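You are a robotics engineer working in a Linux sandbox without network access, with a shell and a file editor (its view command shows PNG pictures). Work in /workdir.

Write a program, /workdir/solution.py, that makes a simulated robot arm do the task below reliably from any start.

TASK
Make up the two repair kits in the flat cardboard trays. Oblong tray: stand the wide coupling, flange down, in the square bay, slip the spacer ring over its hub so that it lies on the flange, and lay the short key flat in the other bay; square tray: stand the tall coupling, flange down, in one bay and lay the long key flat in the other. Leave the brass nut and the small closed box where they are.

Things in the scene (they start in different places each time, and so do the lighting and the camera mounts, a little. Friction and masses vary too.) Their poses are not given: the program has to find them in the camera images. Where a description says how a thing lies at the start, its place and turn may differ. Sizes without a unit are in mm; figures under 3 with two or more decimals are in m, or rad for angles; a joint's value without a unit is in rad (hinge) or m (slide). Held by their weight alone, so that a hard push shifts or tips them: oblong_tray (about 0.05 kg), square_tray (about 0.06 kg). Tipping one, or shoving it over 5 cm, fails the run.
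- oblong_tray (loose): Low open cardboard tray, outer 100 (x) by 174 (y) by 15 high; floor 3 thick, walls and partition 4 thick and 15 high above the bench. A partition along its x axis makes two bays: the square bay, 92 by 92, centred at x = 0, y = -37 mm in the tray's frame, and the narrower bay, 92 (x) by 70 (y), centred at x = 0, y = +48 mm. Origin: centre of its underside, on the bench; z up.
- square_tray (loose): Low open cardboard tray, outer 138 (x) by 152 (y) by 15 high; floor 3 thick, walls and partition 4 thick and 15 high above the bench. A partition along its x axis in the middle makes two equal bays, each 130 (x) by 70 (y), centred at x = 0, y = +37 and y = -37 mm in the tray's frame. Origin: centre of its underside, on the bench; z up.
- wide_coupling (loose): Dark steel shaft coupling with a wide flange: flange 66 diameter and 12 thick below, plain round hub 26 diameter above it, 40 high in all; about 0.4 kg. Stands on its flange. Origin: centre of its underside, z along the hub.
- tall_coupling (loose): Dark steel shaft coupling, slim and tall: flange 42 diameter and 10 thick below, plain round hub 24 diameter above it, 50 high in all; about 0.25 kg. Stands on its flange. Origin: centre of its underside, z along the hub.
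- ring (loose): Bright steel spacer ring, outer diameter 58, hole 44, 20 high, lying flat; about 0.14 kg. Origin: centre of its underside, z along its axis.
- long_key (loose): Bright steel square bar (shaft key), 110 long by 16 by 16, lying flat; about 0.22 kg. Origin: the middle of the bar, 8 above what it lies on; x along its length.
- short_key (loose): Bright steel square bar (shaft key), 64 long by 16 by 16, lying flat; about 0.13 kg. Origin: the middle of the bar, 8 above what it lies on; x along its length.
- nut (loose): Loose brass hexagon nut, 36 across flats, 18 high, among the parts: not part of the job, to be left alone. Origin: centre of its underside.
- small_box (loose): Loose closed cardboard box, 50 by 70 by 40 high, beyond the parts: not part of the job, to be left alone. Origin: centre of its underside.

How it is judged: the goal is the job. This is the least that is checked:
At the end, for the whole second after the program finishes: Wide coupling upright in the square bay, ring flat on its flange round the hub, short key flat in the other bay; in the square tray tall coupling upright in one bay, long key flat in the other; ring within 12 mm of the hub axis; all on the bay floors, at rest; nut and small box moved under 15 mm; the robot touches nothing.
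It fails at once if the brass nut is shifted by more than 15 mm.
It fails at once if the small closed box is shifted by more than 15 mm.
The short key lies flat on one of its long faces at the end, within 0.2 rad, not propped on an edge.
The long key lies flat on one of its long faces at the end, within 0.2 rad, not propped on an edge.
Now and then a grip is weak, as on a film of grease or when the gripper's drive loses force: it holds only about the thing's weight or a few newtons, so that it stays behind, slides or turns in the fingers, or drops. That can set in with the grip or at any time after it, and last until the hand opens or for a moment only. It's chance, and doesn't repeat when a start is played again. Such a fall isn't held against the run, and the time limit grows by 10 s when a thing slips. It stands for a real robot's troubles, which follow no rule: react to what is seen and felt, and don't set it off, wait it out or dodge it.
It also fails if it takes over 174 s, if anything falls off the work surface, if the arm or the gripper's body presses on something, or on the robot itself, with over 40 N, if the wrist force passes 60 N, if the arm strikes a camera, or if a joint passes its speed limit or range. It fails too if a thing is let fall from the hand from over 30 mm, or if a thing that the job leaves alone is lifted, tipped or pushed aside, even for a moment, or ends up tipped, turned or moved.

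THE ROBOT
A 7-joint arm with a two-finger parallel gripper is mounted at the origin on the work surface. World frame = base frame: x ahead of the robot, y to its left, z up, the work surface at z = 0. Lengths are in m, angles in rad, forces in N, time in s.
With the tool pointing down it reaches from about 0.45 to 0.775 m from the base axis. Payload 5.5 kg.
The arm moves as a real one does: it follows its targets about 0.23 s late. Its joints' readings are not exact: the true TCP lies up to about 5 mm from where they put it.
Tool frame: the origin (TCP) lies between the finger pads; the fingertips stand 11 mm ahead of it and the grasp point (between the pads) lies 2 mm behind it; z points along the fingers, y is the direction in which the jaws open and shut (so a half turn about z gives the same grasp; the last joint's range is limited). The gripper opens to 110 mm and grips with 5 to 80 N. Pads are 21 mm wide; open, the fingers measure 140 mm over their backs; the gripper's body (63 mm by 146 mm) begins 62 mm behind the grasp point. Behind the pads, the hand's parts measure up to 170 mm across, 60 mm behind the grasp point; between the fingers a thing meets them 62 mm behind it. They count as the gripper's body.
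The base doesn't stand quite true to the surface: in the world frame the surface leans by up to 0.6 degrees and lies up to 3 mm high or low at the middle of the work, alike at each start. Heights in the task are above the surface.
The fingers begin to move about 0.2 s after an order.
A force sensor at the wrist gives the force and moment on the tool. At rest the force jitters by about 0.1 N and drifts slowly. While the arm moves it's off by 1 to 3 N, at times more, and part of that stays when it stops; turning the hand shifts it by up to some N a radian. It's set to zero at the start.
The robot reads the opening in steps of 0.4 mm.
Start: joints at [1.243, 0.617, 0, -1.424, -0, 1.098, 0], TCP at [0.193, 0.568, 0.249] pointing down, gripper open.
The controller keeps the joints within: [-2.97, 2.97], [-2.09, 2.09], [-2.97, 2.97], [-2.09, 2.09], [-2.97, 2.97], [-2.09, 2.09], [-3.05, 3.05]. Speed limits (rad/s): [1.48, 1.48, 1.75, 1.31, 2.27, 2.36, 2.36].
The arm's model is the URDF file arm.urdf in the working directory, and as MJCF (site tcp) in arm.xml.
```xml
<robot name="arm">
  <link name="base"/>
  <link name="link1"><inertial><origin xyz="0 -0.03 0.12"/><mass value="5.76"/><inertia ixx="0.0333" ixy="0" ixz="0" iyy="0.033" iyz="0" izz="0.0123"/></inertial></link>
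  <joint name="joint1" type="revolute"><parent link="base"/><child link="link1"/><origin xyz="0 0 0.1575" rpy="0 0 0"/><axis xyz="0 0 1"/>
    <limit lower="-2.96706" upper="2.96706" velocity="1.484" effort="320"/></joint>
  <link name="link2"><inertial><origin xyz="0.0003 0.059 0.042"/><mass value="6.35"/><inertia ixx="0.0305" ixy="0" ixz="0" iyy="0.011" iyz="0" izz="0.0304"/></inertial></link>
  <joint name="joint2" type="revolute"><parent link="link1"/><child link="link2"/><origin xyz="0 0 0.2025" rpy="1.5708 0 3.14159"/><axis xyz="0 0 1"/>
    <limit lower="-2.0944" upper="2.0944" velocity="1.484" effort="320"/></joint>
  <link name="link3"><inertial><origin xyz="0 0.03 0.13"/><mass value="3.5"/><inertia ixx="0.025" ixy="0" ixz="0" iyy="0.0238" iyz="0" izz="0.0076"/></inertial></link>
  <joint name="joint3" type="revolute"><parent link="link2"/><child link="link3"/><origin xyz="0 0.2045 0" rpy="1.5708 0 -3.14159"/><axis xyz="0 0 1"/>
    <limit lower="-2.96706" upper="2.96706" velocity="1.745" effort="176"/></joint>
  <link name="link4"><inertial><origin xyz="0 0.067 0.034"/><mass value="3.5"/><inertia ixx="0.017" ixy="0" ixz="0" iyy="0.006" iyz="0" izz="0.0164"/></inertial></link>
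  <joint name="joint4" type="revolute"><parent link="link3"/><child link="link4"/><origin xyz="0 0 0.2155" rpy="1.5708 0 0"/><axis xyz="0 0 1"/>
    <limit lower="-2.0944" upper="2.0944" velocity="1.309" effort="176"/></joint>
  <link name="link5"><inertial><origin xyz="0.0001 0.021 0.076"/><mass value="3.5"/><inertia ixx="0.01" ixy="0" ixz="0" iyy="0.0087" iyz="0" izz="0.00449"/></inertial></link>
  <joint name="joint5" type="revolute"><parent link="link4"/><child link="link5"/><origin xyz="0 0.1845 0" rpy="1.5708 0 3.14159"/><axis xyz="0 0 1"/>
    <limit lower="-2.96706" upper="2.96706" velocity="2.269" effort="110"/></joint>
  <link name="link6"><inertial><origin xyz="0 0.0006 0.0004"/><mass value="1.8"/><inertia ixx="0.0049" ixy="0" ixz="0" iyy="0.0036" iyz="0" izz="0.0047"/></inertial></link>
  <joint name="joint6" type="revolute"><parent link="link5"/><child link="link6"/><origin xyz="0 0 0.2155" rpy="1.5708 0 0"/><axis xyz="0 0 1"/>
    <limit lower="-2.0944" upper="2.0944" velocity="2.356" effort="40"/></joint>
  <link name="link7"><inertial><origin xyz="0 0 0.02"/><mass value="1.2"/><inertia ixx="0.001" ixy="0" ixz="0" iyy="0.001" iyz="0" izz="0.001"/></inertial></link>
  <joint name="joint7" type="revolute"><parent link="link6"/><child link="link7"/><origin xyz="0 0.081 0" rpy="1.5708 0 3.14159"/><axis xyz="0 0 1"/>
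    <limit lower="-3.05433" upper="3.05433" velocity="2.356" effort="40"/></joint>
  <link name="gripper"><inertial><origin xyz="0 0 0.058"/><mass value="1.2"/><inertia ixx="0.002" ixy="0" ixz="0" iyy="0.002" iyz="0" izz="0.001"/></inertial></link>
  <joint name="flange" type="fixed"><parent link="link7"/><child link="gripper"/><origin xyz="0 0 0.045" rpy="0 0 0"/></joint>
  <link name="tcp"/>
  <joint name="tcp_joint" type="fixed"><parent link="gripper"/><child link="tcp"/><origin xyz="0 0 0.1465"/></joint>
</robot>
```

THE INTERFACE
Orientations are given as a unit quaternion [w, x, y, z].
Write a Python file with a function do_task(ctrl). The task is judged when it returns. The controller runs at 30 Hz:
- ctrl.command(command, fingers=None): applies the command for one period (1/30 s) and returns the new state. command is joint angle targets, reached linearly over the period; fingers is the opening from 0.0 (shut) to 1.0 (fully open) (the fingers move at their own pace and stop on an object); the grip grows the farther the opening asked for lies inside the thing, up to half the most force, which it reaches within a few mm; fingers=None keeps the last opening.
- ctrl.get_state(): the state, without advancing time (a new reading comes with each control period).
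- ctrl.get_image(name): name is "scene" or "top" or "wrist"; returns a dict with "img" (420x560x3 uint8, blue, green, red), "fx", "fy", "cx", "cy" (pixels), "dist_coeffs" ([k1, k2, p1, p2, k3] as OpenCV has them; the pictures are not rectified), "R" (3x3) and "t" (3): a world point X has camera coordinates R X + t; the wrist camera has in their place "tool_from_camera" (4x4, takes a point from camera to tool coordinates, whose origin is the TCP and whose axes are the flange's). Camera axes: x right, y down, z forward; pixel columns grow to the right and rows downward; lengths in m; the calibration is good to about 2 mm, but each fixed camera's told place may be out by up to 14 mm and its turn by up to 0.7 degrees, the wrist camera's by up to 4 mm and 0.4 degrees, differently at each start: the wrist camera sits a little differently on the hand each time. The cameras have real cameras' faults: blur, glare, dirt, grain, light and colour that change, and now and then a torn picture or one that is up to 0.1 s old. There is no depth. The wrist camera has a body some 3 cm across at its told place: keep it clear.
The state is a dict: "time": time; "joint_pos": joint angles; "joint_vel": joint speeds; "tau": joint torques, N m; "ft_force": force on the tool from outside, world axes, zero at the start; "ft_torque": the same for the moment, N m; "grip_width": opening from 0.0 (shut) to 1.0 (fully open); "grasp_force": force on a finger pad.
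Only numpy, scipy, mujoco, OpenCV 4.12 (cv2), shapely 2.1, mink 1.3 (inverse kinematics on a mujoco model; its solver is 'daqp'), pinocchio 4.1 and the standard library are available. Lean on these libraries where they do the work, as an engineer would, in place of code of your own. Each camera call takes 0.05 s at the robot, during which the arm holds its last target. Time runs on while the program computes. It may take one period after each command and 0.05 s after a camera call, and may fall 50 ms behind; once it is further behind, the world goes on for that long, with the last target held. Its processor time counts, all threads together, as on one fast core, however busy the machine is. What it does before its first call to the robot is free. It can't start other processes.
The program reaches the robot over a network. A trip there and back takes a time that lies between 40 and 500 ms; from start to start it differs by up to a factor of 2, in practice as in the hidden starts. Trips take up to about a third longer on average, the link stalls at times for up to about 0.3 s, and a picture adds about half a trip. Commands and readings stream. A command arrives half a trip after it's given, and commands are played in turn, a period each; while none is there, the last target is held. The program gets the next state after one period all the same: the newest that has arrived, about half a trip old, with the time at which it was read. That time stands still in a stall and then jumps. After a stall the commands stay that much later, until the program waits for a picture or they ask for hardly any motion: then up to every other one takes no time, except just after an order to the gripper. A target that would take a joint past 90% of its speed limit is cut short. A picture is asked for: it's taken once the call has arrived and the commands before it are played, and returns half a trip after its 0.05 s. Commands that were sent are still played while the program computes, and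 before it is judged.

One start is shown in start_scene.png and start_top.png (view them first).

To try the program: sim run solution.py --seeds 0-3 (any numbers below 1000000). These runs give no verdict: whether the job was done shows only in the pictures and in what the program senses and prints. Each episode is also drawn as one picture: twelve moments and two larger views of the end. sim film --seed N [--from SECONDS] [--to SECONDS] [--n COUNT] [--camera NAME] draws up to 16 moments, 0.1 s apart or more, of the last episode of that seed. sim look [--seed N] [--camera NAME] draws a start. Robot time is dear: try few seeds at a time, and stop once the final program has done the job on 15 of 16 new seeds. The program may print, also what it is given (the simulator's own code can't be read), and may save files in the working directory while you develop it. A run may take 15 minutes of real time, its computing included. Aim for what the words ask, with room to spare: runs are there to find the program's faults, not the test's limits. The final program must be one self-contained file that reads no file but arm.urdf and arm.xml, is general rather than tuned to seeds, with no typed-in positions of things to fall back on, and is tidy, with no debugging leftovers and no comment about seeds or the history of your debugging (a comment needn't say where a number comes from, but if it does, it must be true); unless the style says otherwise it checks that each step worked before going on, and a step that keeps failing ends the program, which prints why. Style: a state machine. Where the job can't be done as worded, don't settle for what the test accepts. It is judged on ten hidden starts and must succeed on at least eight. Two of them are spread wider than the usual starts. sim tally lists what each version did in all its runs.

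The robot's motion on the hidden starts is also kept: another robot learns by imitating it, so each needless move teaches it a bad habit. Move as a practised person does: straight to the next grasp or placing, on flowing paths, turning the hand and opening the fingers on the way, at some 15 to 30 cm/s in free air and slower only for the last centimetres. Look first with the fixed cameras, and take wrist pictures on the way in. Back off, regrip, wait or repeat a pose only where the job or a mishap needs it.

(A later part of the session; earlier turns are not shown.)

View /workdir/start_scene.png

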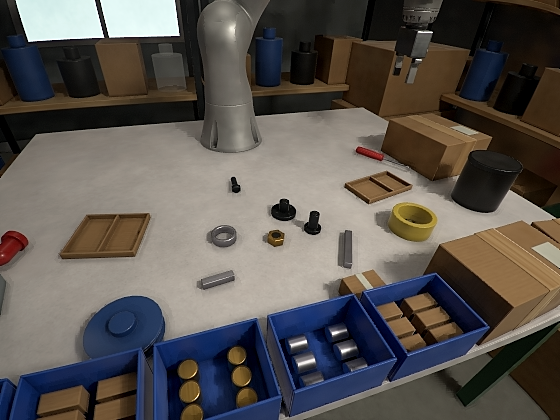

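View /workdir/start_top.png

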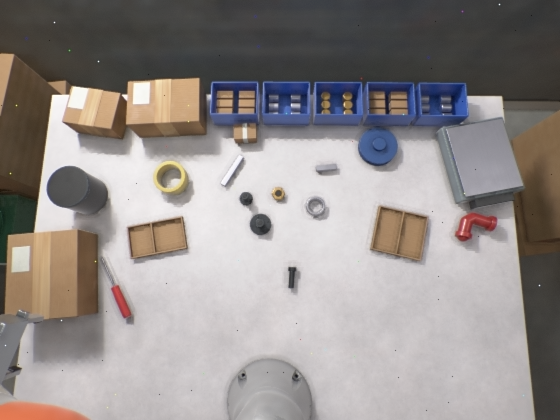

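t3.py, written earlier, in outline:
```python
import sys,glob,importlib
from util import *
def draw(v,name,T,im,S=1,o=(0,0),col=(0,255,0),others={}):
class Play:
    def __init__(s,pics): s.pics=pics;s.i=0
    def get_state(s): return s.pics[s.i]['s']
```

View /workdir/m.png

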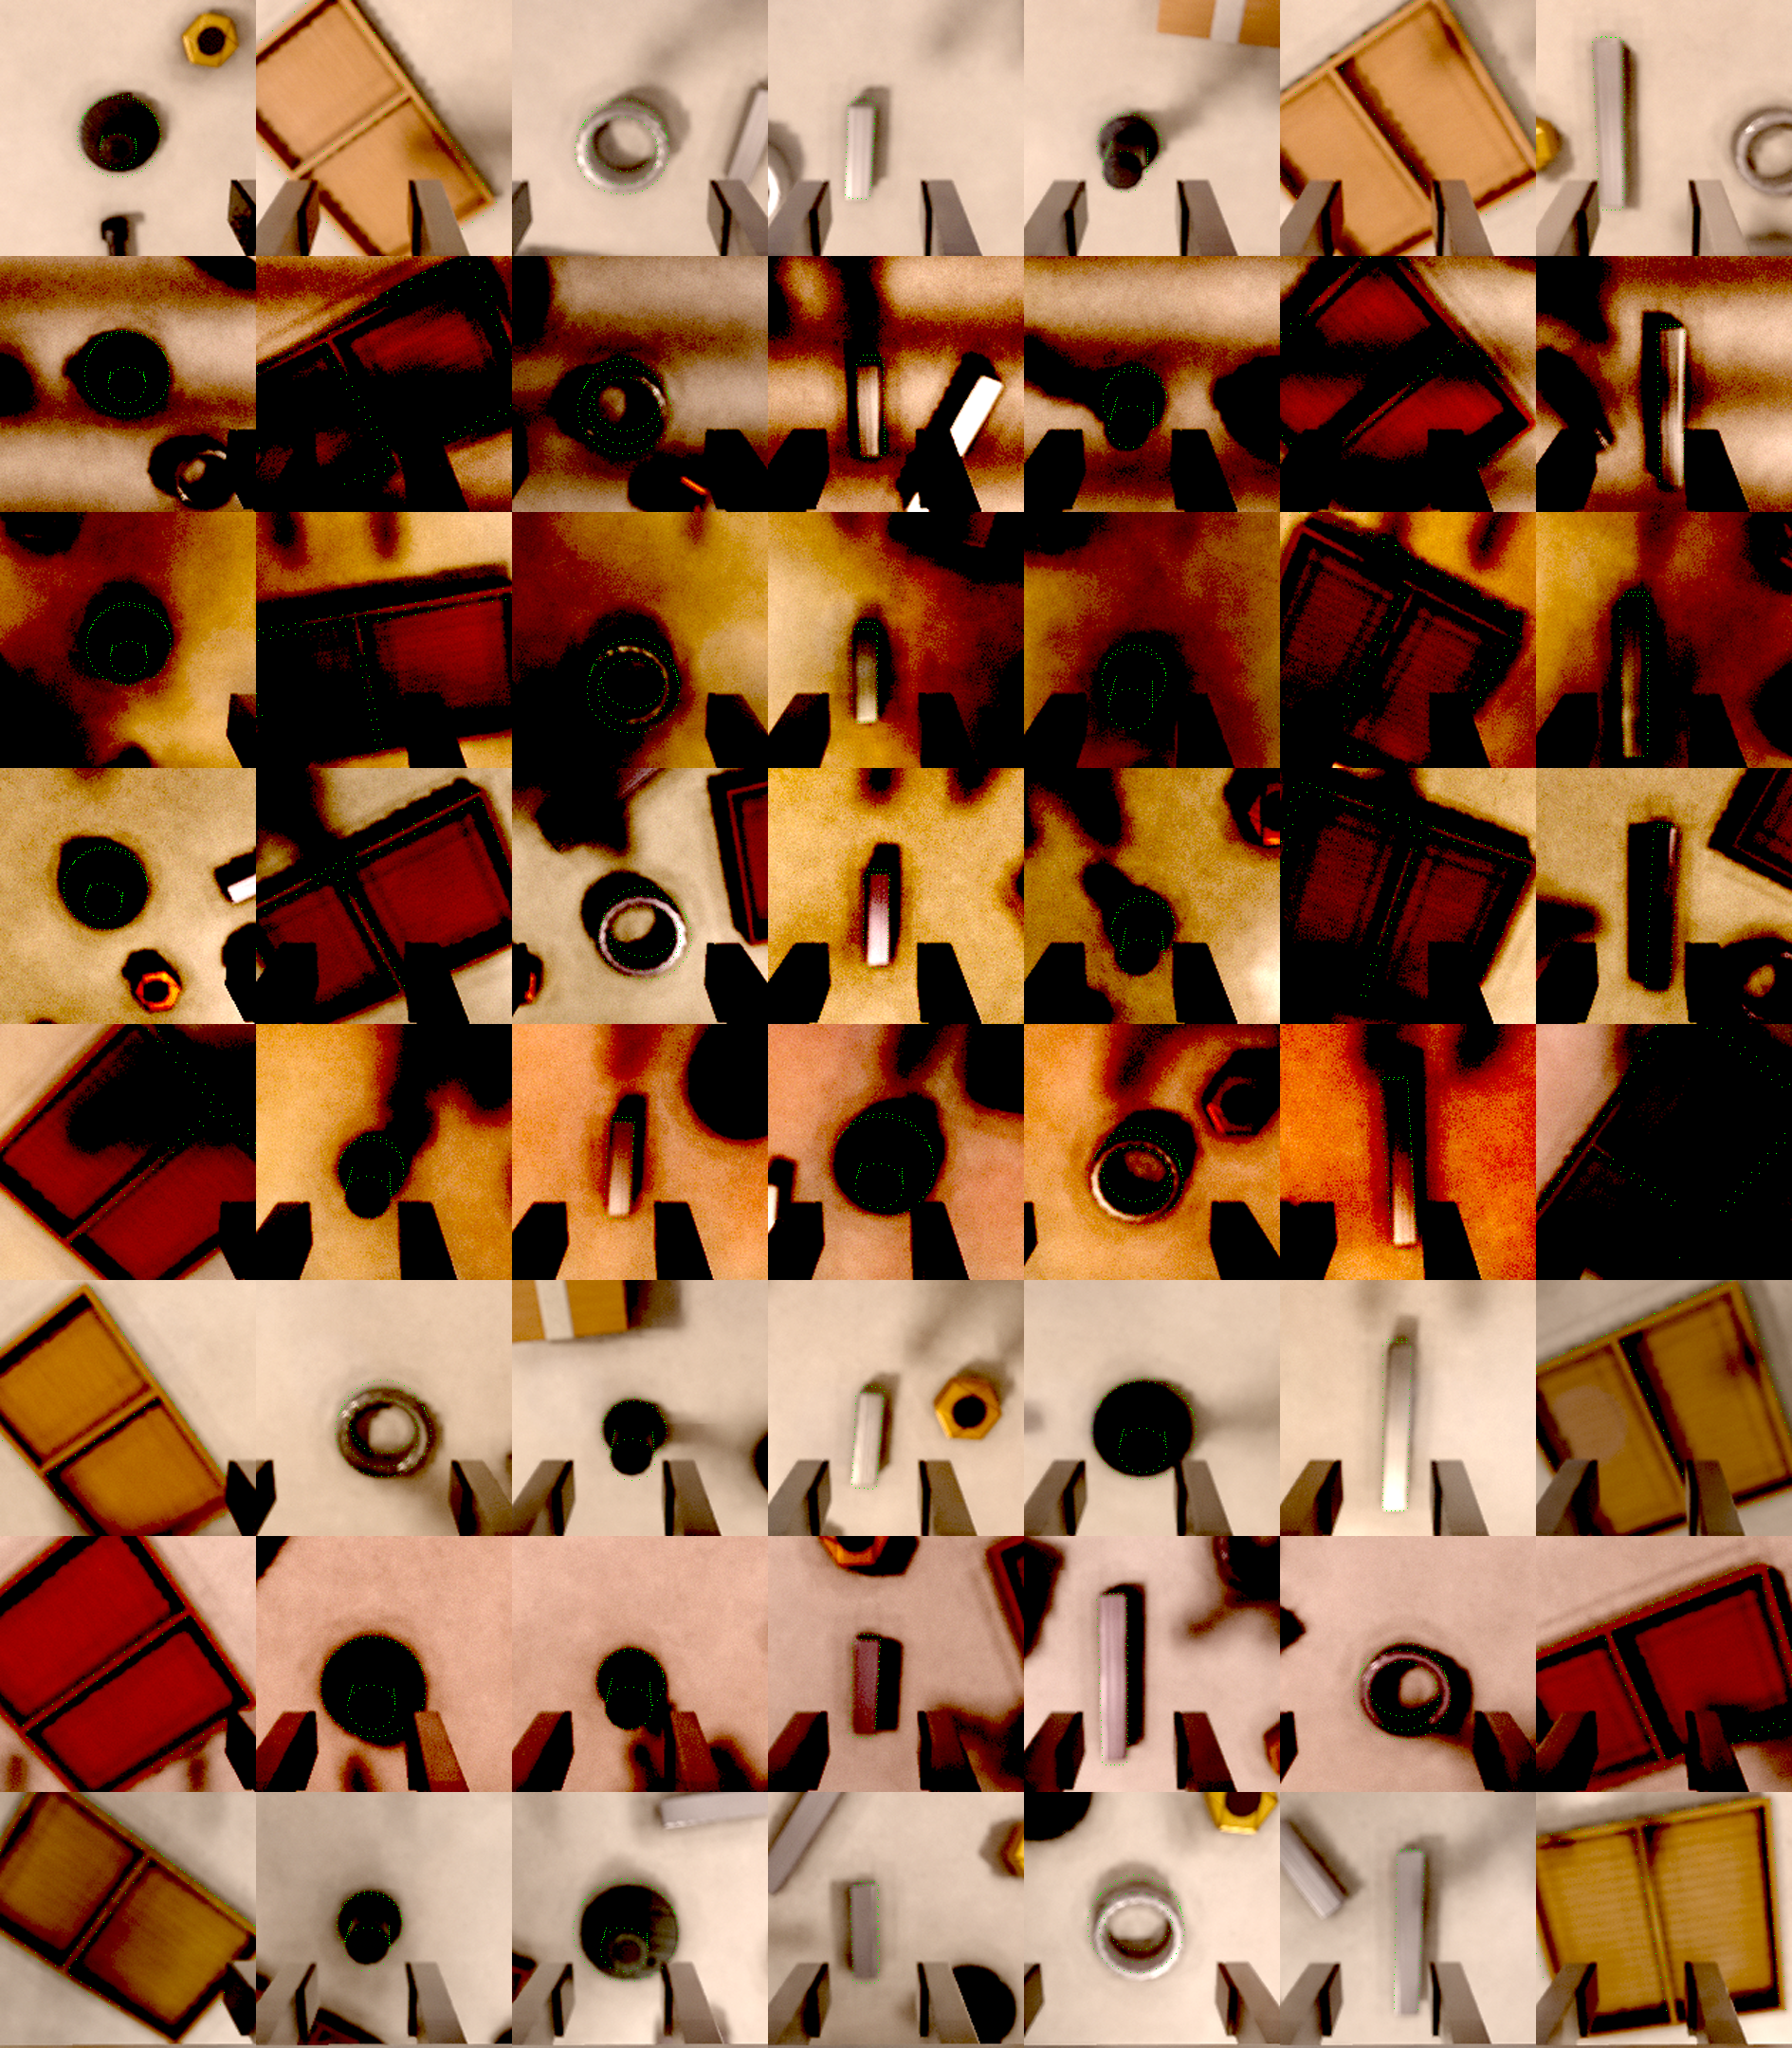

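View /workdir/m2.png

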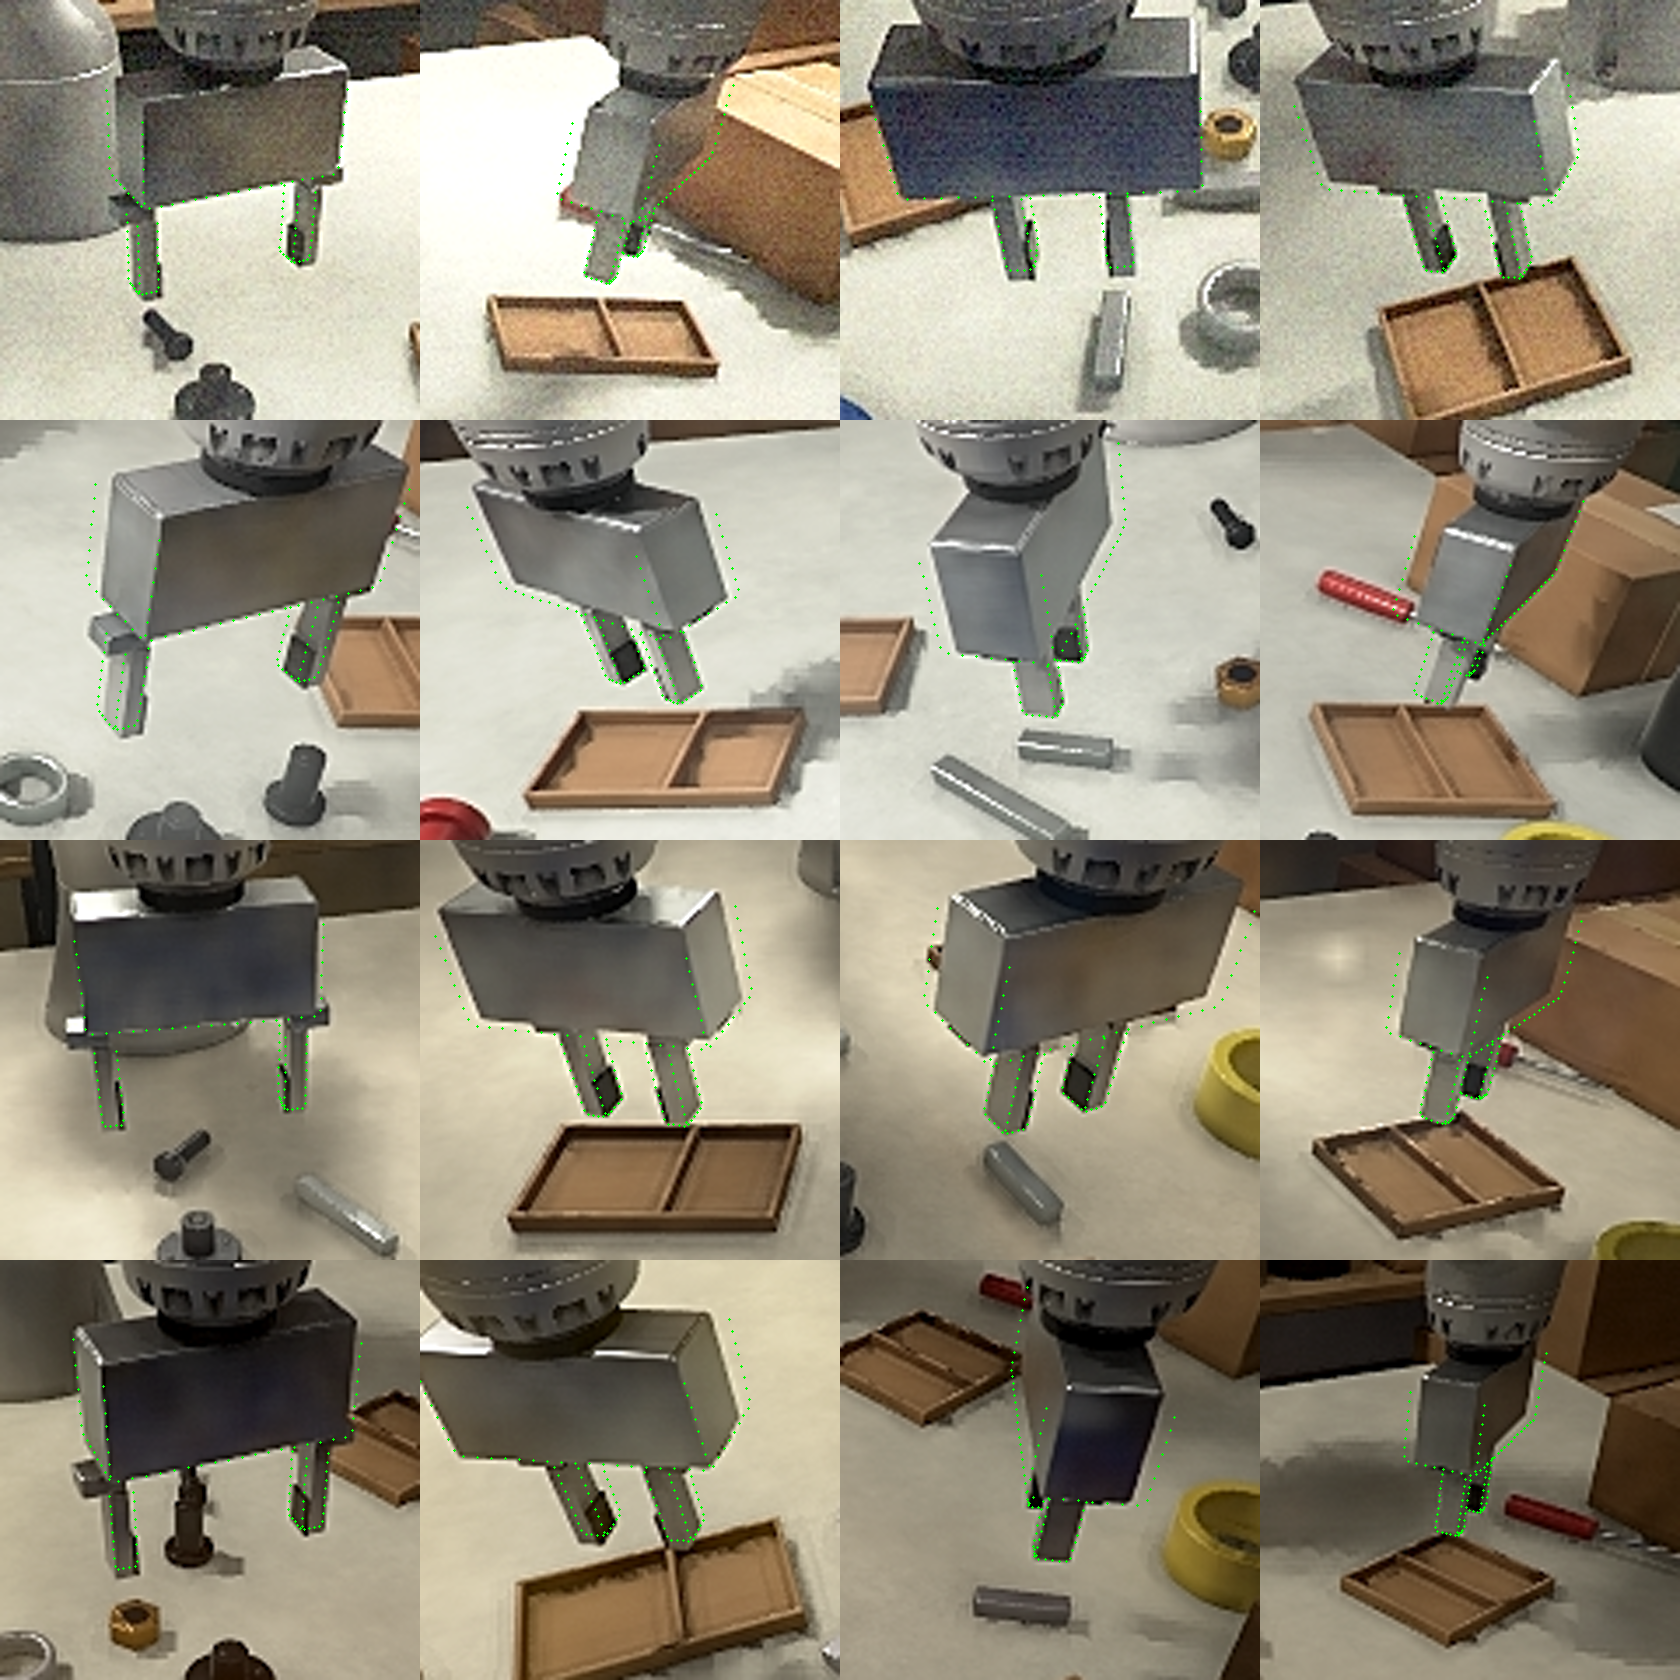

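```bash
cd /workdir; cat > t4.py <<'E'
from t3 import *
from scipy.optimize import minimize
np.set_printoptions(suppress=True,precision=1,linewidth=200)
D=[]
for tag in (298571,283994,215384,538761):
    log,pics,looks=pickle.load(open(f'data/e_{tag}.pkl','rb'));pl=Play(pics);arm=Arm(pl)
    B=Bench(fixed_view(pics[0]),fixed_view(pics[1]))
    for n,T,i in looks: pl.i=i;B.add_wrist_view(arm.look(True),B.poses[n][:2,3])
    for n,T,i in looks:
        s=pics[i+1]['s'];tool=arm.tool_at(s['joint_pos']);D.append((View(pics[i+1],np.linalg.inv(B.scene.camera_from_world)),B.to_map(tool),s['grip_width']*.11))
def E(p,w):
    a,b,z0,z1,fx,ft=p
    palm=rectangle(-a,a,-b,b);e=[loop(palm,-z0,8),loop(palm,-z1,8,.5)]+[line((*c,-z0),(*c,-z1),8) for c in palm]
    for s in(-1,1):
        f=rectangle(-fx,fx,s*w/MM/2,s*(w/MM/2+ft));e+=[loop(f,11,4,2.)]+[line((*c,11),(*c,-45),6) for c in f]
    return np.vstack(e)
off=grid(steps(.01,.001),steps(.01,.001),[0.])
def sc(p,show=False):
    a,b,z0,z1,fx,ft=p;tot=[]
    bodies=SIGHTLINES.model;g=bodies.ngeom-3;bodies.geom_size[g]=[a*MM,b*MM,(z1-z0)/2*MM];bodies.geom_pos[g,2]=-(z0+z1)/2*MM
    for v,T,w in D:
        e=E(p,w);e=e[v.sees(apply(T,e[:,:3]),hand_parts(T,w))];m=v.match(e,T,off);tot.append(m.max())
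        if show:print(-off[m.argmax()][:2]*1e3,round(m.max(),2),end='\n' if len(tot)%7==0 else ' ')
    return np.mean(tot)
p=[28,70,64,135,10.5,14.5]
for it in range(2):
  for k,r in enumerate([np.arange(22,33,1),np.arange(64,76,1),np.arange(58,69,1),np.arange(122,146,2),np.arange(9,12,.5),np.arange(12,16,.5)]):
    s=[sc(p[:k]+[x]+p[k+1:]) for x in r];p[k]=float(r[np.argmax(s)])
  print(p,max(s))
sc(p,True)
E
python t4.py
```

```text
[24.0, 72.0, 65.0, 134.0, 10.0, 14.5] 0.37397084
[23.0, 72.0, 65.0, 134.0, 10.0, 14.0] 0.3773749
[ 4. -1.] 0.33 [-0. -3.] 0.28 [-2.  3.] 0.36 [-2.  5.] 0.35 [-2. -1.] 0.33 [3. 7.] 0.33 [-0.  2.] 0.31
[-3.  1.] 0.43 [-3.  2.] 0.42 [-1.  1.] 0.46 [-1.  1.] 0.41 [-2. -0.] 0.38 [-0. -2.] 0.4 [-0.  2.] 0.38
[1. 2.] 0.41 [5. 4.] 0.39 [2. 3.] 0.41 [-5. -3.] 0.38 [-2.  1.] 0.37 [-10.  -7.] 0.34 [-1. -2.] 0.33
[3. 1.] 0.42 [3. 3.] 0.38 [2. 3.] 0.47 [ 4. -1.] 0.39 [6. 2.] 0.4 [ 6. -1.] 0.36 [2. 2.] 0.34
```

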